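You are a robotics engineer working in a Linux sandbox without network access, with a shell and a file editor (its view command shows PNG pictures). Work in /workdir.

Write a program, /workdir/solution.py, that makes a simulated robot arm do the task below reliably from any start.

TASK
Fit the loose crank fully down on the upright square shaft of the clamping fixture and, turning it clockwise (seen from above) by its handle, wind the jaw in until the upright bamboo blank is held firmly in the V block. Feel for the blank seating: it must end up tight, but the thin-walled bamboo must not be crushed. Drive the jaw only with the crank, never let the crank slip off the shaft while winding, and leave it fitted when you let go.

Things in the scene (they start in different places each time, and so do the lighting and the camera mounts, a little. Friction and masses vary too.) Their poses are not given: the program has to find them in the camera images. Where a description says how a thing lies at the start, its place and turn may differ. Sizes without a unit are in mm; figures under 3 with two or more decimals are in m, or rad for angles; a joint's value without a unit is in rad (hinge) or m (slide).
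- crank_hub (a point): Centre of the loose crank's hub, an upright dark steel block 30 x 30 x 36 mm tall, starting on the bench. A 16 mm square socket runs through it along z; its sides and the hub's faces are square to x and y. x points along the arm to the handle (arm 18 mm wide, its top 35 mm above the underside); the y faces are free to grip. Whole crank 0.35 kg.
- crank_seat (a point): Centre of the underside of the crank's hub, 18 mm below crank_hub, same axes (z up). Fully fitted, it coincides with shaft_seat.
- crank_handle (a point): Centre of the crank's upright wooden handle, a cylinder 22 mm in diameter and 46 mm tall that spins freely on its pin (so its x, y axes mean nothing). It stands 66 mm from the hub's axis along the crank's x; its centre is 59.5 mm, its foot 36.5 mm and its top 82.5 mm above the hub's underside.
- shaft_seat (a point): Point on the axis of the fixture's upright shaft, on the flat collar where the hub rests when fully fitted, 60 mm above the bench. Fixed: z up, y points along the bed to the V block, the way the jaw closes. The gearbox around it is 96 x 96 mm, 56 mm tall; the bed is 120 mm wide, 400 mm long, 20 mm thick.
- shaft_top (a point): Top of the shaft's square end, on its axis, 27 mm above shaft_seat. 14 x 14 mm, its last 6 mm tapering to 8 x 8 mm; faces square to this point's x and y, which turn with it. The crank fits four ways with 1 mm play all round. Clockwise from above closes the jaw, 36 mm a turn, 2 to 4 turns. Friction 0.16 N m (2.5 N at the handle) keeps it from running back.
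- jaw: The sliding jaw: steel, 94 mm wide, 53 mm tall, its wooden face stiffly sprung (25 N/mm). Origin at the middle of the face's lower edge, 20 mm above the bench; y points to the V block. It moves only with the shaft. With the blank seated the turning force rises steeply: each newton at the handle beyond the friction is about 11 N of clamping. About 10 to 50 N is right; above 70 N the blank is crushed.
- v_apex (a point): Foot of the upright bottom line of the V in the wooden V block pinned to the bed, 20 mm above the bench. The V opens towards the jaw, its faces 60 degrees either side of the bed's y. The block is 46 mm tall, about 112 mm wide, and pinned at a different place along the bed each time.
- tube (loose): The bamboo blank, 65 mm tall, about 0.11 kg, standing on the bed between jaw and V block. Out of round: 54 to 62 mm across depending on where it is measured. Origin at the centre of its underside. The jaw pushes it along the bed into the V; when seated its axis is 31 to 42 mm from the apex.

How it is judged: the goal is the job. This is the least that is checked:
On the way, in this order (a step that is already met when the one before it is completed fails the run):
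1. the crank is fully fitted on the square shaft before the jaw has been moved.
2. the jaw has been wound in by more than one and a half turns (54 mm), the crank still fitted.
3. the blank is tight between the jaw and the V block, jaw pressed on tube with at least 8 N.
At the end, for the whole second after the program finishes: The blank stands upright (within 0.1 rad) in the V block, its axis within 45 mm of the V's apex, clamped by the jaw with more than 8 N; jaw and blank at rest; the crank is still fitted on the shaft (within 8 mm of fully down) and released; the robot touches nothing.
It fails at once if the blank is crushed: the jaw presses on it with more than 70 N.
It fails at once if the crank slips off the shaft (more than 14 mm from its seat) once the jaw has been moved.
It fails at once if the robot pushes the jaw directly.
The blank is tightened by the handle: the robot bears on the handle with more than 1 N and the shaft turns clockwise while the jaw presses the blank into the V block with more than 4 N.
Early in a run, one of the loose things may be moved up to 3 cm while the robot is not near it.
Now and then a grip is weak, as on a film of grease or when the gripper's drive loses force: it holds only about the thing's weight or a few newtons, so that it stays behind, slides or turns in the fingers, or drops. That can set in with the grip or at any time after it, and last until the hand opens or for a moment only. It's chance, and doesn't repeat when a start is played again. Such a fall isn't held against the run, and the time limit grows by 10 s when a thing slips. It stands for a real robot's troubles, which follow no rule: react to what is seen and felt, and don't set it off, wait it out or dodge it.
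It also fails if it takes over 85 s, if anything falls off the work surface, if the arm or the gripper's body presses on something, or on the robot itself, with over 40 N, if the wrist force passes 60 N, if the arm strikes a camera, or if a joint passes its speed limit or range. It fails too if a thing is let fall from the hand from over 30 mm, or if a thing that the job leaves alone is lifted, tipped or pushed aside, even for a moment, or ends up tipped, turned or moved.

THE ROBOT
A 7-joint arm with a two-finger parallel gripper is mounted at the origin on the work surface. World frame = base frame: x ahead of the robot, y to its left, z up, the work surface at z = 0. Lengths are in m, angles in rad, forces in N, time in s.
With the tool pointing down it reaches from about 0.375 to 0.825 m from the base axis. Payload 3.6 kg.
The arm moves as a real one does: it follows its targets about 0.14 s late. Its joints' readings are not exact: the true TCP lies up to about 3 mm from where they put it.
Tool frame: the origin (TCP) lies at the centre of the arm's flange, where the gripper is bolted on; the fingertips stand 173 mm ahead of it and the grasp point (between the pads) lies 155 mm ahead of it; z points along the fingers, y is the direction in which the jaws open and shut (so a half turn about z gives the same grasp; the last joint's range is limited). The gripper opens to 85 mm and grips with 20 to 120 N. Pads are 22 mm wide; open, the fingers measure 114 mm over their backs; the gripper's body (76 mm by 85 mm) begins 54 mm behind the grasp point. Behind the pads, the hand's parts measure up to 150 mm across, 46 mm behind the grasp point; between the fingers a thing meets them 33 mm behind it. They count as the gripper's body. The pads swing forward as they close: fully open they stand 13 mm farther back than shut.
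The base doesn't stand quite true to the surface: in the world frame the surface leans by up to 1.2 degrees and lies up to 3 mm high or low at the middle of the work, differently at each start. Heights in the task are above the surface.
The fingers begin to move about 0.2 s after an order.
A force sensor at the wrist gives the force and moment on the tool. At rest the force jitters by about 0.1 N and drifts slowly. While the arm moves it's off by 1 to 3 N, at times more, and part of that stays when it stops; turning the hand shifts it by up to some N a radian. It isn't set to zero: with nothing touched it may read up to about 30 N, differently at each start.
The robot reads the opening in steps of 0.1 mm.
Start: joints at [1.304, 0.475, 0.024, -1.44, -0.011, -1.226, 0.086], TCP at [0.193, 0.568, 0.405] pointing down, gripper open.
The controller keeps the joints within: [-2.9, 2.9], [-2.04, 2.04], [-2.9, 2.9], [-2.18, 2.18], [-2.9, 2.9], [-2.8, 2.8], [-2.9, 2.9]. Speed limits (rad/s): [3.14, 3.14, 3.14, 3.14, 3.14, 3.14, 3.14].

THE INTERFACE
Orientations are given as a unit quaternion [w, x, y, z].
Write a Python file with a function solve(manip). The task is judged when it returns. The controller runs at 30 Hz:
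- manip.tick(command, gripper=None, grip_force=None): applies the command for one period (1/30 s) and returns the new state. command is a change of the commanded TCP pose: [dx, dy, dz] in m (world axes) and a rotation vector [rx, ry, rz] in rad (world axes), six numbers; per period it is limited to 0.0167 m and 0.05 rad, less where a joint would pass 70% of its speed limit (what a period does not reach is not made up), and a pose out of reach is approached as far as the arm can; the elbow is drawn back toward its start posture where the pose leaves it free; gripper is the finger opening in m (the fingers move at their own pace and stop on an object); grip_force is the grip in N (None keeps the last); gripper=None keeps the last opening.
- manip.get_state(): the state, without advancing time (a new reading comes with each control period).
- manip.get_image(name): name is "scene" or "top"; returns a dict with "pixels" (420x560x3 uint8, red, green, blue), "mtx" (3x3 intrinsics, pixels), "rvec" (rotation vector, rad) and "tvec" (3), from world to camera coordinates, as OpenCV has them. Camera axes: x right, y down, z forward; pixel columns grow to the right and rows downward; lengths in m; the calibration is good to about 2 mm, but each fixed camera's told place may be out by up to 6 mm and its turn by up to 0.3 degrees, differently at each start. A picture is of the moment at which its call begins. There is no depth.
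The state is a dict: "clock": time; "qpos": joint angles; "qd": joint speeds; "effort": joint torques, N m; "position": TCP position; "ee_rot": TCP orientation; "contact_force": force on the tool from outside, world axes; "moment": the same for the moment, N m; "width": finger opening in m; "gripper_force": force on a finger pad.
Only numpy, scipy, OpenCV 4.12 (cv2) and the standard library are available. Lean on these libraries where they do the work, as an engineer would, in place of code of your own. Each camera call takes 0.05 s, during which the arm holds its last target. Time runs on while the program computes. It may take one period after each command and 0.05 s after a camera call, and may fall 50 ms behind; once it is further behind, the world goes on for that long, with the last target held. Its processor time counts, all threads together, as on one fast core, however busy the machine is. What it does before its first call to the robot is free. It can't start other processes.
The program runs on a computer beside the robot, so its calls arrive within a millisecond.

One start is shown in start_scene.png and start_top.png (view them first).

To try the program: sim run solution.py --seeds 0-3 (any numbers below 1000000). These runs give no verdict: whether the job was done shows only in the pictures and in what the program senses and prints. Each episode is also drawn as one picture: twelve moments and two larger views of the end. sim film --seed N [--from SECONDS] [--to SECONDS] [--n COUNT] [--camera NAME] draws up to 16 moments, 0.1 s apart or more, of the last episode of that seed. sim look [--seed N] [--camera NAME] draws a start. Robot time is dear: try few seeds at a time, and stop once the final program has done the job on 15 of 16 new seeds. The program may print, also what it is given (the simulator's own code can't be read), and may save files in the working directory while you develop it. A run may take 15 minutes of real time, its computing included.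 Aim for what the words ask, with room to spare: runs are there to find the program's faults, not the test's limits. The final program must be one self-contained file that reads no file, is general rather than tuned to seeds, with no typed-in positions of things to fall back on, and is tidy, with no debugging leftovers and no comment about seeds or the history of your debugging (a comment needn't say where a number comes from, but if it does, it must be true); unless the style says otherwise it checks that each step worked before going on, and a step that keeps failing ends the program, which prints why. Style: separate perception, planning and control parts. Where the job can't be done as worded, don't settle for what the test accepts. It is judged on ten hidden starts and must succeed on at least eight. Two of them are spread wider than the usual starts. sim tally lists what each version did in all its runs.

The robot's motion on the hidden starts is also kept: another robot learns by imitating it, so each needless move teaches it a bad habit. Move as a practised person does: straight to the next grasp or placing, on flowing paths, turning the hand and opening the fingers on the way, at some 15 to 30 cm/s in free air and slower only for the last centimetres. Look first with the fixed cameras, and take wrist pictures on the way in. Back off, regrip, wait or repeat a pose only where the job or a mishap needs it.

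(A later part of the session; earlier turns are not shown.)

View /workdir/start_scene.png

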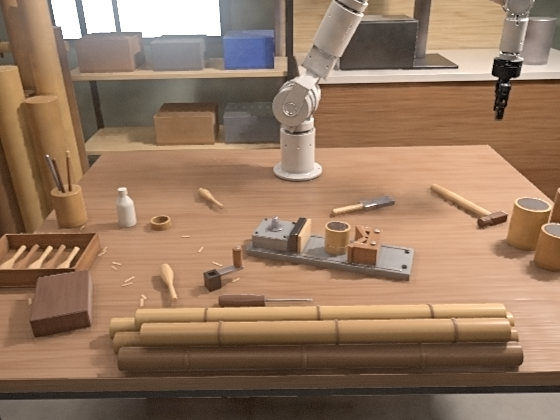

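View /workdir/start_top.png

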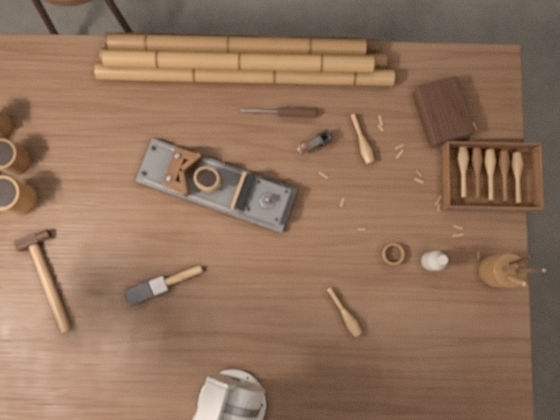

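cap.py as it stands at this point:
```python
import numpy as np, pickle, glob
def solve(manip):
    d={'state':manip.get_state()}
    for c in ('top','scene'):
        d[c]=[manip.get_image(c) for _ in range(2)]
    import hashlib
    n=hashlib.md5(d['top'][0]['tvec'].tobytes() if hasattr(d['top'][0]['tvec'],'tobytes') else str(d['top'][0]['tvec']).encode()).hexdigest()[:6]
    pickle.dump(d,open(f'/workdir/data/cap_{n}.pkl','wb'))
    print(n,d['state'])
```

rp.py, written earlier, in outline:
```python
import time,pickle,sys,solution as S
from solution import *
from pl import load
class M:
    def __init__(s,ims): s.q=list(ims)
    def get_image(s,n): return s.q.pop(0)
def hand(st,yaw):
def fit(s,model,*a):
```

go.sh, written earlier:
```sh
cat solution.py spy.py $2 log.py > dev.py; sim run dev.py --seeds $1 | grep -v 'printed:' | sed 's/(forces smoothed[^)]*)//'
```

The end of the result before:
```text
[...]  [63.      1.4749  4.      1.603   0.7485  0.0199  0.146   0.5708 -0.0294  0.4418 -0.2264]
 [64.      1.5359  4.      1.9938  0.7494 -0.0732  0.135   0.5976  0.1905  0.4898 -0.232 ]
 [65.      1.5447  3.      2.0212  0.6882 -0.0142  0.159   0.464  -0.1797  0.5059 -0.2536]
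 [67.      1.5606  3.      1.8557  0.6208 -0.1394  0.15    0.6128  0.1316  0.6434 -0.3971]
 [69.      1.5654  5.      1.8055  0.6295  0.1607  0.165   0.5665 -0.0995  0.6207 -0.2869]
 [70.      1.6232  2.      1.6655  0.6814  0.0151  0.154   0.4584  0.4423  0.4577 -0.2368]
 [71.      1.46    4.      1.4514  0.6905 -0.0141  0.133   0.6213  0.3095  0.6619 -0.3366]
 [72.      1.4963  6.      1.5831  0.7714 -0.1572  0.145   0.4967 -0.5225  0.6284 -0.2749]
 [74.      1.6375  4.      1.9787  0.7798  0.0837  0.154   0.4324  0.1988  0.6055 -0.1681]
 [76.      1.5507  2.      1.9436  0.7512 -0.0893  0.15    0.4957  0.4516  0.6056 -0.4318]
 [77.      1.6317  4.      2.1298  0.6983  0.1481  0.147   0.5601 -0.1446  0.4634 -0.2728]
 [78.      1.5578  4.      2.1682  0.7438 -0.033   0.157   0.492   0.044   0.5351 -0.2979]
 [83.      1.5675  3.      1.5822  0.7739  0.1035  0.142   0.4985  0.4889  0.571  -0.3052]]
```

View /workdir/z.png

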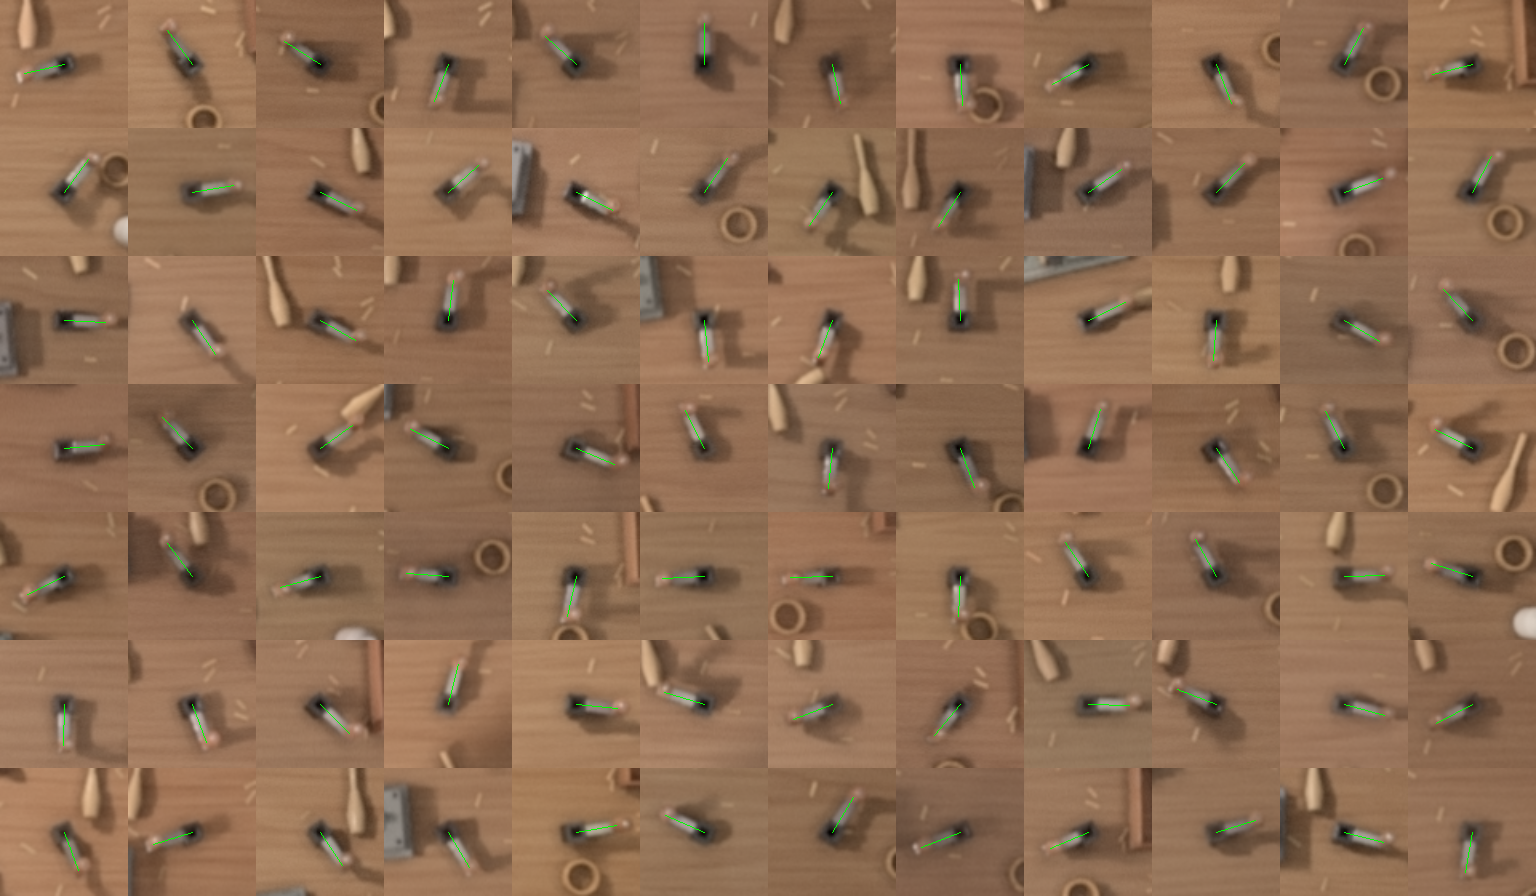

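```bash
cd /workdir; sim run cap.py --seeds 33,36,60,65,67,70,76,83 > cap.log; grep -oE '^    [0-9a-f]{6}' cap.log | paste - <(echo 33 36 60 65 67 70 76 83 | tr ' ' '\n') | while read n s; do mv data/cap_$n.pkl data/s$s.pkl; done
cat > t20.py <<'E'
from rp import *
fs=S.find_screws;L=[]
def f(v,g,s): r=fs(v,g,s);L.append((v,r));return r
S.find_screws=f;ims=[]
for s in (8,11,33,36,60,65,67,70,76,83):
    d=pickle.load(open(f'data/s{s}.pkl','rb'));L.clear();Q.clear()
    try: e=Eyes(M([d['top'][0],d['scene'][0]]))
    except Failure as x: print(s,x);continue
    F=e.survey.frame('fixture');row=[]
    print(s,e.survey.value['fixture'],spot_fixture(L[0][0])-e.survey.value['fixture'],Q)
    for v,r in L[-2:]:
        P=v.project(F.apply(SCREWS),e.survey.camera(v));print('    ',(r-P).round(1).tolist())
        row+=[cv2.resize(cv2.getRectSubPix(v.pixels,(17,17),tuple(p)),None,fx=8,fy=8,interpolation=cv2.INTER_CUBIC) for p in P]
    ims.append(np.hstack(row))
cv2.imwrite('z.png',np.vstack(ims)[...,::-1].clip(0,255).astype(np.uint8))
E
OMP_NUM_THREADS=1 OPENBLAS_NUM_THREADS=1 python3 t20.py
```

View /workdir/z.png

```text
8 [0.4614 0.1225 0.6243] [ 0.0009 -0.0037  0.004 ] [67, 80, 80]
     [[-0.2, -0.2], [1.3, -0.7], [-0.6, 0.7], [-0.1, 0.3], [0.1, 0.1], [0.1, -0.2]]
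     [[nan, nan], [-0.1, 0.1], [nan, nan], [nan, nan], [-1.0, -0.3], [0.7, 0.1]]
11 [0.525  0.0358 0.1059] [-0.0023  0.0009 -0.0012] [70, 76, 76]
     [[-0.4, -0.0], [0.2, -0.1], [nan, nan], [nan, nan], [0.0, 0.1], [0.1, 0.0]]
     [[-0.2, -0.2], [-0.2, -0.1], [0.7, 0.8], [0.0, -0.1], [nan, nan], [0.0, -0.0]]
33 [ 0.5986 -0.0457  0.0165] [-0.0106  0.0017 -0.0165] [76, 81, 81]
     [[0.1, -0.1], [nan, nan], [0.4, -0.3], [-0.8, 0.3], [-0.0, 0.0], [-0.0, 0.0]]
     [[-0.0, -0.2], [-0.1, 0.1], [0.3, -0.1], [-0.1, -0.0], [0.1, -0.0], [-0.2, 0.1]]
36 [ 0.415  -0.1212  5.8187] [0.0041 0.0013 0.0456] [68, 74, 74]
     [[0.1, 0.2], [0.1, -0.3], [nan, nan], [nan, nan], [-0.1, 0.0], [0.2, -0.0]]
     [[1.8, 0.0], [-0.1, -0.2], [nan, nan], [0.2, 0.2], [-0.0, -0.1], [-0.0, 0.1]]
60 the fixture's screws are not to be seen in the top camera
65 [0.4743 0.0341 6.1519] [0.0031 0.0027 0.0266] [68, 70, 70]
     [[0.2, 0.1], [-0.1, -0.2], [0.2, 0.1], [nan, nan], [-0.1, -0.1], [-0.0, 0.1]]
     [[-0.0, -0.2], [0.0, -0.2], [0.3, 0.1], [nan, nan], [-0.2, -0.1], [0.1, 0.2]]
67 [0.6392 0.0209 0.1266] [-0.0046 -0.0002 -0.0218] [62, 71, 71]
     [[0.2, -0.0], [0.1, 0.2], [0.1, -0.3], [nan, nan], [-0.2, 0.2], [-0.2, -0.1]]
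     [[-0.1, 0.0], [0.2, -0.0], [0.1, 0.2], [-0.2, -0.2], [-0.0, 0.1], [-0.0, -0.0]]
70 the fixture's screws are not to be seen in the top camera
76 [0.4993 0.0224 0.3948] [0.0016 0.0017 0.0241] [74, 71, 71]
     [[nan, nan], [-0.2, -0.1], [nan, nan], [0.1, 0.0], [0.0, 0.1], [0.1, 0.0]]
     [[-0.7, 0.3], [-0.1, -0.5], [0.3, 0.2], [nan, nan], [0.6, -0.3], [-0.1, 0.2]]
83 the fixture's screws are not to be seen in the top camera
```

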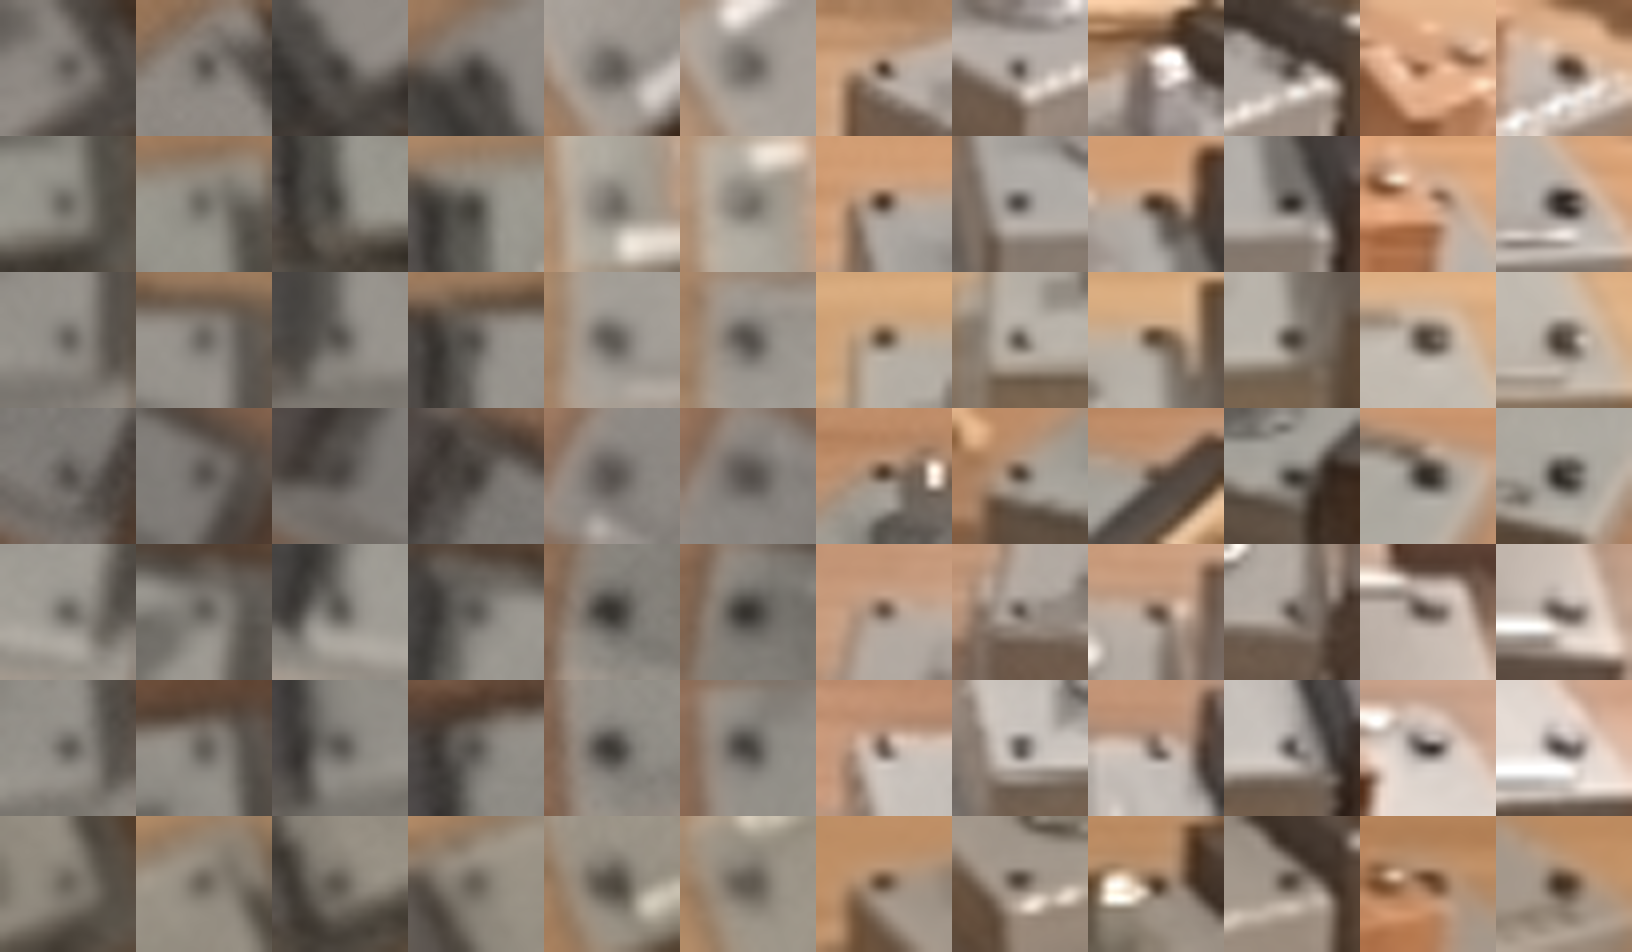

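```bash
cd /workdir; cat solution.py | sed -n 1,620p
```

```bash
cd /workdir; cat solution.py | sed -n '621,$p'
```

```bash
cd /workdir; cat t20.py t19.py go.sh; ls; ls data | head -100
```

```text
"""Fits the crank on the fixture's shaft and winds the jaw in until the bamboo blank is tight.

Perception fits drawings of the things to the two fixed cameras' pictures and ties the cameras to the
arm by sighting the hand. Planning turns poses into timed paths. Control runs them and feels its way
where there is contact. Lengths are in m, angles in rad, forces in N.
"""
from collections import deque, namedtuple
from functools import partial

import cv2
import numpy as np
from scipy.interpolate import BPoly
from scipy.optimize import least_squares
from scipy.spatial.transform import Rotation

cv2.setNumThreads(1)


class Failure(Exception):
    """The job cannot go on; the message says why."""


class Mishap(Exception):
    """A step went wrong in a way that another try may mend."""


# ================================================================ geometry

def rotation(vector):
    return cv2.Rodrigues(np.asarray(vector, float))[0]


def heading(angle):
    return np.array([np.cos(angle), np.sin(angle), 0.0])


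def bearing(vector):
    return np.arctan2(vector[1], vector[0])


def wrap(angle, period=2 * np.pi):
    return (angle + period / 2) % period - period / 2


class Pose(namedtuple("Pose", "p R")):
    def apply(self, points):
        return np.asarray(points) @ self.R.T + self.p

    def local(self, points):
        return (np.asarray(points) - self.p) @ self.R

    def carry(self, other):
        """World pose of something whose pose in this frame is given."""
        return Pose(self.apply(other.p), self.R @ other.R)

    def inverse(self):
        return Pose(-self.p @ self.R, self.R.T)

    @property
    def yaw(self):
        return bearing(self.R[:, 0])


def upright(x, y, z, yaw=0.0):
    return Pose(np.array([x, y, z], float), rotation([0, 0, yaw]))


HUB_HALF, HUB_HEIGHT = 0.015, 0.036
CRANK_RADIUS, HANDLE_HEIGHT = 0.066, 0.0595
HUB_MIDDLE = np.array([0, 0, HUB_HEIGHT / 2])
SEAT_HEIGHT, SHAFT_LENGTH = 0.060, 0.027
JAW_PER_RADIAN = 0.036 / (2 * np.pi)

# Dark screw heads on the gearbox and on the bed's far end; origin on the bench under the shaft.
SCREWS = np.array([[-0.037, -0.037, 0.057], [0.037, -0.037, 0.057],
                   [-0.037, 0.037, 0.057], [0.037, 0.037, 0.057],
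                   [-0.035, 0.324, 0.021], [0.035, 0.324, 0.021]])


def resting(tumble, height):
    R = rotation(tumble)
    return Pose(np.array([0, 0, height]) - R @ HUB_MIDDLE, R)


# The ways the crank can rest, in a frame on the bench under the hub's middle.
RESTS = {"upright": resting([0, 0, 0], HUB_HEIGHT / 2),
         "tipped on its arm": resting([0, 0.45, 0], 0.0227),
         "upside down": resting([0, np.pi + 0.586, 0], 0.0233),
         "with its arm in the air": resting([0, -np.pi / 2, 0], HUB_HALF),
         "on its left side": resting([-np.pi / 2, 0, 0], HUB_HALF),
         "on its right side": resting([np.pi / 2, 0, 0], HUB_HALF)}


def held_pose(hand, grip):
    """Pose of the crank in the hand: grip = (x and z of the hub's middle, pitch about the closing axis)."""
    R = rotation([0, grip[2], 0])
    return hand.carry(Pose(np.array([grip[0], 0, grip[1]]) - R @ HUB_MIDDLE, R))


# ================================================================ perception

class View:
    """One picture with its camera."""

    def __init__(self, name, image):
        self.name = name
        self.pixels = image["pixels"].astype(np.float32)
        self.K = np.asarray(image["mtx"], float)
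        R = rotation(image["rvec"])
        self.told = self.camera = Pose(-R.T @ np.asarray(image["tvec"], float), R.T)
        work_area = self.plan(upright(0, 0, 0), (0.2, -0.5), (0.6, 0.9), 0.02)
        self.bench = np.median(work_area.reshape(-1, 3), axis=0)

    def project(self, points, camera=None):
        ray = (camera or self.camera).local(points) @ self.K.T
        return ray[..., :2] / ray[..., 2:]

    def displacement(self, point, axes, shift):
        """How far a point must move along two axes for its image to shift by so many pixels."""
        slopes = (self.project(point + 0.01 * np.asarray(axes)) - self.project(point)) / 0.01
        return np.linalg.solve(slopes.T, shift)

    def plan(self, frame, corner, size, step):
        """The picture resampled on a frame's xy plane: rows run along y, columns along x."""
        cells = np.float32([[0, 0], [30, 0], [30, 30], [0, 30]])
        points = frame.apply(np.c_[cells * step + corner, np.zeros(4)])
        warp = cv2.getPerspectiveTransform(cells, np.float32(self.project(points)))
        shape = tuple(int(round(s / step)) for s in size)
        return cv2.warpPerspective(self.pixels, warp, shape, borderMode=cv2.BORDER_REPLICATE,
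                                   flags=cv2.INTER_LINEAR | cv2.WARP_INVERSE_MAP)

    def match(self, pattern, mask, origin, slack, features=np.float32):
        """The pixel shift at which a pattern, cut out at origin, best matches the picture."""
        size = np.add(pattern.shape[1::-1], 2 * slack)
        area = cv2.getRectSubPix(self.pixels, tuple(map(int, size)), tuple(origin - slack + (size - 1) / 2))
        cost = cv2.matchTemplate(features(area), features(pattern), cv2.TM_SQDIFF, mask=mask)
        return np.subtract(cv2.minMaxLoc(cost)[2], slack)

    def features(self, pixels):
        """Darkness and greyness against the bench, on which highlights have little effect."""
        light = np.minimum(pixels[..., 0] / self.bench[0], 1.1)
        return np.float32(np.dstack([1 - light, 0.9 * light * (1 - warmth(pixels) / warmth(self.bench))]))


def warmth(pixels):
    """Red against blue: high on wood, lit or shaded, and near zero on steel."""
    return (pixels[..., 0] - pixels[..., 2]) / (pixels[..., 0] + pixels[..., 2] + 10)


def within_reach(xy):
    return np.abs(np.hypot(xy[..., 0], xy[..., 1]) - 0.6) < 0.29


def search_plan(top, height, step, turns, patches, allowed=within_reach):
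    """Score and (x, y, turn) of the best place for a pattern of patches in the top view.

    A patch is (x0, x1, y0, y1, weight of steel, weight of darkness)."""
    corner = (0.1, -0.8)
    plan = top.plan(upright(0, 0, height), corner, (0.95, 1.6), step)
    steel = np.clip((0.8 - warmth(plan) / warmth(top.bench)) / 0.45, 0, 1)
    dark = np.clip((0.65 - plan[..., 0] / top.bench[0]) / 0.3, 0, 1)
    half = int(np.abs(np.array(patches)[:, :4]).max() * 1.1 / step) + 1
    grid = np.dstack(np.meshgrid(*[np.arange(-half, half + 1) * step] * 2))
    xy = np.dstack(np.meshgrid(np.arange(plan.shape[1]), np.arange(plan.shape[0]))) * step + corner
    mask = np.uint8(allowed(xy))
    best = (-np.inf, None)
    for yaw in np.arange(turns) * 2 * np.pi / turns:
        x, y = np.moveaxis(grid @ rotation([0, 0, yaw])[:2, :2], -1, 0)
        kernels = np.zeros((2,) + x.shape, np.float32)
        for x0, x1, y0, y1, *weights in patches:
            inside = (x >= x0) & (x <= x1) & (y >= y0) & (y <= y1)
            kernels += np.multiply.outer(weights, inside / max(inside.sum(), 1))
        score = sum(cv2.filter2D(np.float32(layer), -1, kernel, borderType=cv2.BORDER_CONSTANT)
                    for layer, kernel in zip((steel, dark), kernels) if kernel.any())
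        _, peak, _, (col, row) = cv2.minMaxLoc(score, mask)
        if peak > best[0]:
            best = (peak, np.r_[xy[row, col], yaw])
    return best


def spot_fixture(top):
    """Rough place of the fixture: a steel bed with wood all round and the gearbox at one end."""
    patches = [(-0.055, 0.055, -0.195, -0.075, 1.0, 0), (-0.055, 0.055, -0.075, 0.195, 1.0, 0),
               (-0.09, -0.066, -0.2, 0.2, -0.5, 0), (0.066, 0.09, -0.2, 0.2, -0.5, 0),
               (-0.06, 0.06, -0.23, -0.205, -0.5, 0), (-0.06, 0.06, 0.205, 0.23, -0.5, 0)]
    score, (x, y, yaw) = search_plan(top, 0.025, 0.008, 60, patches)
    if score < 0.9:
        raise Failure("the fixture is not to be seen")
    return np.r_[upright(x, y, 0, yaw).apply([0, -0.14, 0])[:2], yaw]


def spot_crank(top, allowed):
    """Rough place of the upright crank: a dark steel hub and a narrow steel arm, on wood."""
    patches = [(-0.012, 0.012, -0.012, 0.012, 0.5, 1.0), (0.018, 0.05, -0.006, 0.006, 1.0, -0.3),
               (0.022, 0.06, 0.016, 0.028, -0.7, 0), (0.022, 0.06, -0.028, -0.016, -0.7, 0),
               (-0.04, -0.026, -0.02, 0.02, -0.5, -0.3),
               (-0.015, 0.015, 0.026, 0.038, -0.3, -0.2), (-0.015, 0.015, -0.038, -0.026, -0.3, -0.2)]
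    return search_plan(top, HUB_HEIGHT, 0.004, 24, patches, allowed)[1]


def spot_hub(top, allowed):
    """Rough x and y of the hub, however the crank lies: a small dark steel block."""
    patches = [(-0.012, 0.012, -0.012, 0.012, 1.0, 1.0), (-0.04, 0.04, -0.04, 0.04, -0.6, -0.6)]
    return search_plan(top, 0.03, 0.004, 1, patches, allowed)[1][:2]


def find_screws(view, guesses, slack):
    """Pixels of the fixture's screw heads (NaN where unseen), near one of the guessed poses."""
    grey = cv2.GaussianBlur(view.pixels.mean(axis=2), (0, 0), 0.6)
    pits = 1 - grey / (cv2.morphologyEx(grey, cv2.MORPH_CLOSE, np.ones((7, 7), np.uint8)) + 1e-3)
    capped = np.minimum(pits, 0.3)
    side = 2 * slack + 1
    best = (-1, None)
    for pose in guesses:
        expected = view.project(pose.apply(SCREWS))
        votes = sum(cv2.getRectSubPix(capped, (side, side), tuple(uv)) for uv in expected)
        _, peak, _, shift = cv2.minMaxLoc(votes)
        if peak > best[0]:
            best = (peak, expected + shift - slack)
    found = np.full((len(SCREWS), 2), np.nan)
    offsets = np.dstack(np.meshgrid(*[np.arange(-3, 4)] * 2))
    window = np.exp(-(offsets ** 2).sum(axis=2) / 8)
    for i, start in enumerate(best[1]):
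        uv = start
        for _ in range(5):
            patch = cv2.getRectSubPix(pits, (7, 7), tuple(uv))
            weight = np.maximum(patch - 0.4 * patch[2:5, 2:5].max(), 0) * window + 1e-9
            uv = uv + np.tensordot(weight, offsets, 2) / weight.sum()
        if patch[3, 3] > 0.12 and np.linalg.norm(uv - start) < 2:
            found[i] = uv
    return found


def measure_gap(top, fixture):
    """Distance along the bed from the jaw's wooden face to the apex of the wooden V."""
    step, corner, size = 0.001, (-0.044, 0.04), (0.088, 0.3)

    def slide(height, wood, steel, y, furthest):
        plan = top.plan(fixture.carry(upright(0, 0, height)), corner, size, step)
        pattern = np.float32(wood / wood.sum() - steel / steel.sum())
        score = cv2.matchTemplate(plan[..., 0] - plan[..., 2], pattern, cv2.TM_CCORR).ravel()
        places = corner[1] - y.min() + step * np.arange(len(score))
        return places[np.argmax(score[places < furthest])]

    across = np.abs(corner[0] + step * np.arange(round(size[0] / step)))
    x, y = np.meshgrid(across, step * np.arange(-20, 7))
    wood = (y > -0.0095) & (y <= 0)
    jaw = slide(0.073, wood, ~wood & ((y < 0) | (x > 0.03)), y, 0.14)
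    x, y = np.meshgrid(across, step * np.arange(-34, 50))
    behind_face = y + x * np.tan(np.pi / 6)
    wood = (behind_face > 0) & (y < 0.042)
    return slide(0.066, wood, ~wood & (behind_face > -0.008), y, 0.3) - jaw


class Prism:
    """Upright convex solid. Faces of one shade get one colour; tint is its usual colour over the bench's."""

    def __init__(self, outline, z0, z1, tint, shades):
        n = len(outline)
        self.tint = np.array(tint)
        self.corners = np.r_[np.c_[outline, np.full(n, z0)], np.c_[outline, np.full(n, z1)]]
        self.faces = [[i, (i + 1) % n, n + (i + 1) % n, n + i] for i in range(n)]
        self.faces += [list(range(n, 2 * n)), list(range(n - 1, -1, -1))]
        self.shades = [i * shades // n for i in range(n)] + [shades, shades]
        a, b, c = (self.corners[[face[k] for face in self.faces]] for k in range(3))
        self.anchors, self.normals = a, np.cross(b - a, c - b)


def box(x0, x1, y0, y1, z0, z1, tint):
    return Prism([(x0, y0), (x1, y0), (x1, y1), (x0, y1)], z0, z1, tint, 4)


def cylinder(x, radius, z0, z1, tint):
    return Prism([radius * heading(a)[:2] + (x, 0) for a in np.arange(18) * np.pi / 9], z0, z1, tint, 6)


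HUB = box(-HUB_HALF, HUB_HALF, -HUB_HALF, HUB_HALF, 0, HUB_HEIGHT, (0.33, 0.38, 0.45))
SOCKET = box(-0.008, 0.008, -0.008, 0.008, HUB_HEIGHT - 1e-4, HUB_HEIGHT, (0.15, 0.2, 0.25))
ARM = box(HUB_HALF, 0.077, -0.009, 0.009, 0.030, 0.035, (0.75, 0.9, 1.15))
HANDLE = cylinder(CRANK_RADIUS, 0.011, 0.0365, 0.0825, (0.9, 0.8, 0.72))
CRANK_MARKS = np.array([HUB_MIDDLE, [CRANK_RADIUS, 0, 0.045]])

# The hand, z up from the grasp point; the fingers as they stand on the hub.
BLACK, WHITE = (0.27, 0.35, 0.45), (1.1, 1.45, 1.85)
WRIST = [box(-0.016, 0.016, -0.036, 0.036, 0.075, 0.106, BLACK), cylinder(0, 0.0365, 0.106, 0.154, BLACK),
         cylinder(0, 0.026, 0.154, 0.172, WHITE), cylinder(0, 0.027, 0.172, 0.174, BLACK),
         cylinder(0, 0.029, 0.174, 0.19, WHITE)]
WRIST_MARK = np.array([0, 0, 0.15])
FINGERS = {side: [box(-0.0105, 0.0105, *sorted([side * 0.015, side * 0.026]), -0.016, 0.02, BLACK),
                  box(-0.0115, 0.0115, *sorted([side * 0.016, side * 0.04]), 0.022, 0.034, BLACK),
                  box(-0.014, 0.014, *sorted([side * 0.015, side * 0.05]), 0.034, 0.055, BLACK)]
           for side in (-1, 1)}


def crank_solids(view, pose, hand=None):
    """The crank's parts, with the fingers if it is held, far ones first."""
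    x, y, z = pose.local(view.camera.p)
    order = 1 if z > HUB_HEIGHT else -1
    hub, arm = [(HUB, pose), (SOCKET, pose)][::order], [(ARM, pose), (HANDLE, pose)][::order]
    if hand is not None:
        near = 1 if y > 0 else -1
        hub = [(s, hand) for s in FINGERS[-near]] + hub + [(s, hand) for s in FINGERS[near]]
    return hub + arm if x > HUB_HALF else arm + hub


def find_clutter(top, crank):
    """Pixels of things, other than the crank, that are paler or yellower than the bench and not tiny."""
    picture = cv2.GaussianBlur(top.pixels, (0, 0), 0.6)
    bench = np.float32(cv2.medianBlur(np.uint8(picture), 61))
    yellow = [(p[..., 1] - p[..., 2]) / (p[..., 0] + 5) for p in (picture, bench)]
    marked = np.uint8((picture[..., 1] > 1.08 * bench[..., 1]) | (yellow[0] - yellow[1] > 0.028))
    own = np.zeros_like(marked)
    for solid, pose in crank_solids(top, crank):
        cv2.fillConvexPoly(own, cv2.convexHull(np.int32(np.round(top.project(pose.apply(solid.corners))))), 1)
    marked[grow(own, 2) > 0] = 0
    _, labels, stats, _ = cv2.connectedComponentsWithStats(marked)
    return (labels > 0) & (stats[labels, cv2.CC_STAT_AREA] > 60)


def fill_in(values, weights, reach):
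    known = np.float32(np.dstack([values * weights, weights]))
    spread = cv2.GaussianBlur(known, (0, 0), reach) + 0.01 * cv2.blur(known, (21, 21))
    return spread[..., :3] / (spread[..., 3:] + 1e-6)


def grow(mask, pixels):
    return cv2.dilate(np.float32(mask), np.ones((2 * pixels + 1,) * 2, np.uint8))


class Sketch:
    """Draws (solid, pose) pairs into a window of a view and fits them to the picture.

    The faces' colours are learnt from the picture, so the lighting does not matter. The background
    comes from a backdrop (an earlier view without the solids) or else from around their outline."""

    FINE = 4        # drawn points per pixel, each way
    SHADES = 7      # colours per solid

    def __init__(self, view, solids, margin=7, backdrop=None):
        self.view, self.solids = view, solids
        uv = np.concatenate([view.project(pose.apply(s.corners)) for s, pose in solids])
        limit = view.pixels.shape[1::-1]
        self.origin = np.clip(uv.min(axis=0).astype(int) - margin, 0, np.subtract(limit, 8))
        end = np.clip(uv.max(axis=0).astype(int) + margin + 1, self.origin + 8, limit)
        window = np.s_[self.origin[1]:end[1], self.origin[0]:end[0]]
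        self.sharp = [None if v is None else v.pixels[window] for v in (view, backdrop)]
        self.first_label = {s: 1 + i * self.SHADES for i, (s, _) in enumerate(solids)}
        self.palette = np.zeros((256, 4), np.uint8)
        for solid, first in self.first_label.items():
            self.palette[first:first + self.SHADES] = np.r_[np.clip(solid.tint * view.bench, 0, 255), 255]
        self.soften(0.1)

    def soften(self, pixels):
        """Blurs picture and drawing alike, which lets a fit start from further away."""
        self.picture, self.backdrop = (None if p is None else cv2.GaussianBlur(p, (0, 0), pixels)
                                       for p in self.sharp)
        self.blur = np.hypot(pixels, 0.85 if self.view.name == "top" else 0.3)

    def labels(self, solids):
        canvas = np.zeros(np.multiply(self.picture.shape[:2], self.FINE), np.uint8)
        for solid, pose in solids:
            uv = (self.view.project(pose.apply(solid.corners)) - self.origin + 0.5) * self.FINE - 0.5
            uv = np.int32(np.round(uv * 16))
            facing = ((pose.local(self.view.camera.p) - solid.anchors) * solid.normals).sum(axis=1) > 0
            for i in np.flatnonzero(facing):
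                label = self.first_label[solid] + solid.shades[i]
                cv2.fillConvexPoly(canvas, uv[solid.faces[i]], label, cv2.LINE_8, 4)
        return canvas

    def shrink(self, fine):
        small = cv2.resize(fine, self.picture.shape[1::-1], interpolation=cv2.INTER_AREA)
        return cv2.GaussianBlur(small, (0, 0), self.blur).astype(np.float32) / 255

    def draw(self, solids, background):
        """The solids painted over a background, and how much of each pixel they cover."""
        fine = self.palette.view(np.uint32).ravel().take(self.labels(solids))
        drawn = self.shrink(fine.view(np.uint8).reshape(fine.shape + (4,)))
        return np.float32(255 * drawn[..., :3] + (1 - drawn[..., 3:]) * background), drawn[..., 3]

    def seek(self, slack, features=np.float32):
        """Pixel shift at which the solids, in their usual tints, best match the picture."""
        pattern, cover = self.draw(self.solids, self.view.bench)
        return self.view.match(pattern, grow(cover > 0.2, 2), self.origin, slack, features)

    def track(self, later, slack):
        """Pixel shift at which the solids, as they look in this picture, are found in a later view."""
        _, cover = self.draw(self.solids, self.view.bench)
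        return later.match(self.picture, grow(cover > 0.2, 1), self.origin, slack)

    def learn(self, solids):
        """Estimates the background, then the best colour for every face."""
        labels = self.labels(solids)
        cover = self.shrink(np.uint8(labels > 0) * 255)
        near = grow(cover > 0.15, 1)
        clear = (1 - near)[..., None]
        if self.backdrop is None:
            self.background = fill_in(self.picture, clear, 1.5)
        else:
            shading = (self.picture + 5) / (self.backdrop + 5)
            unchanged = (np.ptp(shading, axis=2) < 0.12) & (np.abs(shading[..., 0] - 0.9) < 0.3)
            self.background = self.backdrop * fill_in(shading, clear * unchanged[..., None] + 1e-4, 4)
        self.support = grow(near, 1) > 0
        seen = np.flatnonzero(np.bincount(labels.ravel())[1:]) + 1
        self.shares = np.zeros((self.support.sum(), len(seen)))
        for i, label in enumerate(seen):
            self.shares[:, i] = self.shrink(np.uint8(labels == label) * 255)[self.support]
        siblings = np.equal.outer(*[(seen - 1) // self.SHADES] * 2)
        alike = 1.001 * np.eye(len(seen)) - siblings / siblings.sum(axis=1)
        self.unmix = np.linalg.solve(self.shares.T @ self.shares + 3 * alike, self.shares.T)
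        own = (self.picture - (1 - cover[..., None]) * self.background)[self.support]
        self.palette[seen, :3] = np.clip(self.unmix @ own, 0, 255)

    def misfit(self, solids):
        return (self.draw(solids, self.background)[0] - self.picture)[self.support]

    def fit(self, model, start, steps, blurs=(1.5, 1.5, 1.0, 1.0, 0.6, 0.6)):
        """Robust Gauss-Newton on the parameters of model; a step moves the outline by about half a pixel.

        Returns them and the quality: the share of the contrast with the background that is explained."""
        x, steps = np.array(start, float), np.asarray(steps, float)
        for blur in blurs:
            self.soften(blur)
            self.learn(model(x))
            error = self.misfit(model(x))
            slopes = np.stack([self.misfit(model(x + d)) - self.misfit(model(x - d))
                               for d in np.diag(steps)], axis=-1) / 2
            slopes -= np.tensordot(self.shares, np.tensordot(self.unmix, slopes, 1), 1)
            weight = 1 / (1 + (error ** 2).mean(axis=1) / 20 ** 2)
            weighted = (slopes * weight[:, None, None]).reshape(-1, len(x))
            normal = weighted.T @ slopes.reshape(-1, len(x)) + 200 * np.eye(len(x))
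            x -= steps * np.clip(1.2 * np.linalg.solve(normal, weighted.T @ error.ravel()), -4, 4)
        contrast = np.abs(self.background - self.picture)[self.support].sum()
        return x, (contrast - np.abs(error).sum()) / (contrast + 1)


def likeness(view, pose):
    """How much of the picture the crank explains at this pose, drawn in its usual tints."""
    sketch = Sketch(view, crank_solids(view, pose), 3)
    drawn = view.features(sketch.draw(sketch.solids, view.bench)[0])
    return (drawn * (2 * view.features(sketch.picture) - drawn)).sum()


def seek_crank(view, pose_of, tries, axes, slack):
    """The tries for the crank's pose_of(x), each slid to its best place, best first.

    x[:2] move the crank along the two axes."""
    def seek(x):
        shift = Sketch(view, crank_solids(view, pose_of(x)), 3).seek(slack, view.features)
        return np.r_[x[:2] + view.displacement(pose_of(x).p, axes, shift), x[2:]]

    return sorted((seek(np.array(x, float)) for x in tries), key=lambda x: -likeness(view, pose_of(x)))


def fit_crank(view, pose_of, starts, steps=(0.001, 0.001, 0.022), hand=None, backdrop=None):
    """The best x for the crank's pose_of(x) from any of the starts, and its quality."""
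    def model(x):
        return crank_solids(view, pose_of(x), hand)

    fits = [Sketch(view, model(x), backdrop=backdrop).fit(model, x, steps) for x in starts]
    return max(fits, key=lambda fit: fit[1])


class Survey:
    """Least-squares estimate of the cameras' errors, the bench's lean and the things' places."""

    def __init__(self):
        self.mean, self.spread, self.value, self.sightings = {}, {}, {}, []
        for name in ("top", "scene"):
            self.unknown(name, np.zeros(6), [0.0035] * 3 + [0.0025] * 3)
        self.unknown("bench", np.zeros(3), [0.003, 0.011, 0.011])

    def unknown(self, name, mean, spread):
        self.mean[name] = self.value[name] = np.array(mean, float)
        self.spread[name] = np.array(spread)

    def camera(self, view, value=None):
        error = (value or self.value)[view.name]
        return Pose(view.told.p + error[:3], rotation(error[3:]) @ view.told.R)

    def on_bench(self, place, value=None):
        """The frame on the bench at place = (x, y, turn)."""
        height, slope_x, slope_y = (value or self.value)["bench"]
        x, y, yaw = place
        return Pose(np.array([x, y, height + slope_x * (x - 0.55) + slope_y * (y + 0.1)]),
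                    rotation([slope_y, -slope_x, 0]) @ rotation([0, 0, yaw]))

    def frame(self, name, value=None):
        return self.on_bench((value or self.value)[name], value)

    def sight(self, view, points, pixels, spread):
        """Notes that points(value) were seen at these pixels."""
        self.sightings.append((view, points, pixels, spread))

    def solve(self):
        names = list(self.mean)
        cuts = np.cumsum([len(self.mean[n]) for n in names])[:-1]
        mean, spread, start = (np.concatenate([d[n] for n in names])
                               for d in (self.mean, self.spread, self.value))

        def unpack(x):
            return dict(zip(names, np.split(mean + x * spread, cuts)))

        def residuals(x):
            value = unpack(x)
            errors = np.nan_to_num(np.concatenate(
                [(view.project(points(value), self.camera(view, value)) - pixels).ravel() / sigma
                 for view, points, pixels, sigma in self.sightings]))
            return np.r_[errors / (1 + (errors / 2) ** 2) ** 0.25, x]

        result = least_squares(residuals, (start - mean) / spread, method="lm", ftol=1e-2, x_scale="jac")
        self.value = unpack(result.x)


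class Eyes:
    """Knows where the fixture and the crank are."""

    GOOD_FIT = 0.52
    FLAT = np.eye(3)[:2]

    def __init__(self, manip):
        self.manip = manip
        self.survey = Survey()
        top, scene = self.look("top"), self.look("scene")
        self.backdrop, self.overhead = scene, top
        self.find_fixture(top, scene)
        place = spot_crank(top, self.on_open_bench)
        self.rest = "upright"
        if not (self.confirm_crank(top, scene, place) or self.search_crank(top, scene, self.on_open_bench)):
            raise Failure("the crank is not to be seen")
        self.clutter = find_clutter(top, self.crank)

    @property
    def seat(self):
        return self.survey.frame("fixture").carry(upright(0, 0, SEAT_HEIGHT))

    @property
    def crank(self):
        return self.survey.frame(self.crank_name).carry(RESTS[self.rest])

    @property
    def viewpoint(self):
        return self.backdrop.camera.p

    def look(self, name):
        view = View(name, self.manip.get_image(name))
        view.camera = self.survey.camera(view)
        return view

    def update(self, *views):
        self.survey.solve()
        for view in views:
            view.camera = self.survey.camera(view)

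    def find_fixture(self, top, scene):
        survey = self.survey
        survey.unknown("fixture", spot_fixture(top), [0.1, 0.1, 1])
        for view, turn, slack, needed in ((top, 0.08, 8, 4), (scene, 0.05, 14, 2)):
            guesses = [survey.on_bench(survey.value["fixture"] + (0, 0, t))
                       for t in np.arange(-turn, turn, 0.008)]
            screws = find_screws(view, guesses, slack)
            if np.isfinite(screws[:, 0]).sum() < needed:
                raise Failure(f"the fixture's screws are not to be seen in the {view.name} camera")
            survey.sight(view, lambda value: survey.frame("fixture", value).apply(SCREWS), screws, 0.3)
            self.update(top, scene)
        self.gap = measure_gap(top, survey.frame("fixture"))

    def on_open_bench(self, xy):
        seat = self.seat
        x, y = np.moveaxis((xy - seat.p[:2]) @ seat.R[:2, :2], -1, 0)
        return within_reach(xy) & ((np.abs(x) > 0.068) | (np.abs(y - 0.14) > 0.208))

    def cluttered(self, points):
        uv = np.int32(np.round(self.overhead.project(points, self.survey.camera(self.overhead))))
        rows, cols = self.clutter.shape
        return self.clutter[uv[..., 1].clip(0, rows - 1), uv[..., 0].clip(0, cols - 1)]

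    def hub_is_crowded(self):
        """Whether something lies where a finger would come down beside the hub."""
        x, y = np.meshgrid(np.arange(-0.016, 0.017, 0.002), np.arange(0.018, 0.045, 0.002))
        x, y = np.r_[x, x].ravel(), np.r_[y, -y].ravel()
        points = self.survey.frame(self.crank_name).apply(np.c_[x, y, np.full_like(x, 0.02)])
        return self.cluttered(points).sum() > 3

    def free_spot(self, near):
        """A place on the bench, well within reach, with room all round it."""
        step = 0.005
        x, y = np.meshgrid(np.arange(0.25, 0.8, step), np.arange(-0.6, 0.6, step))
        points = np.dstack([x, y, np.zeros_like(x)])
        free = self.on_open_bench(points[..., :2]) & ~self.cluttered(points)
        room = step * cv2.distanceTransform(np.uint8(free), cv2.DIST_L2, 5)
        merit = (np.minimum(room, 0.13) - 0.1 * np.hypot(x - near[0], y - near[1])
                 - np.maximum(np.abs(np.hypot(x, y) - 0.56) - 0.08, 0))
        return self.survey.on_bench(points.reshape(-1, 3)[np.argmax(merit)]).p

    def rest_pose(self, rest, place):
        return self.survey.on_bench(place).carry(RESTS[rest])

    def fit_resting(self, view, rest, starts):
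        steps = (0.0012 if view.name == "top" else 0.002, 0.0011, 0.025)
        return fit_crank(view, partial(self.rest_pose, rest), starts, steps)

    def note_crank(self, turn, turn_spread, sightings):
        """Enters a new resting place of the crank in the survey, from (view, place) pairs."""
        survey, rest = self.survey, RESTS[self.rest]
        name = self.crank_name = f"crank {len(survey.mean)}"
        survey.unknown(name, np.r_[sightings[0][1][:2], turn], [0.1, 0.1, turn_spread])
        for view, place in sightings:
            pixels = view.project(survey.on_bench(place).carry(rest).apply(CRANK_MARKS))
            survey.sight(view, lambda value: survey.frame(name, value).carry(rest).apply(CRANK_MARKS),
                         pixels, 0.35)
        self.crank_view = sightings[-1][0]
        self.update(self.crank_view)

    def confirm_crank(self, top, scene, place):
        """Fits the crank at a rough place in both views; False if it is not there."""
        above, quality = self.fit_resting(top, self.rest, [place])
        if quality < self.GOOD_FIT:
            return False
        starts = seek_crank(scene, partial(self.rest_pose, self.rest), [above], self.FLAT, 9)
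        aside, quality = self.fit_resting(scene, self.rest, [above] + starts)
```

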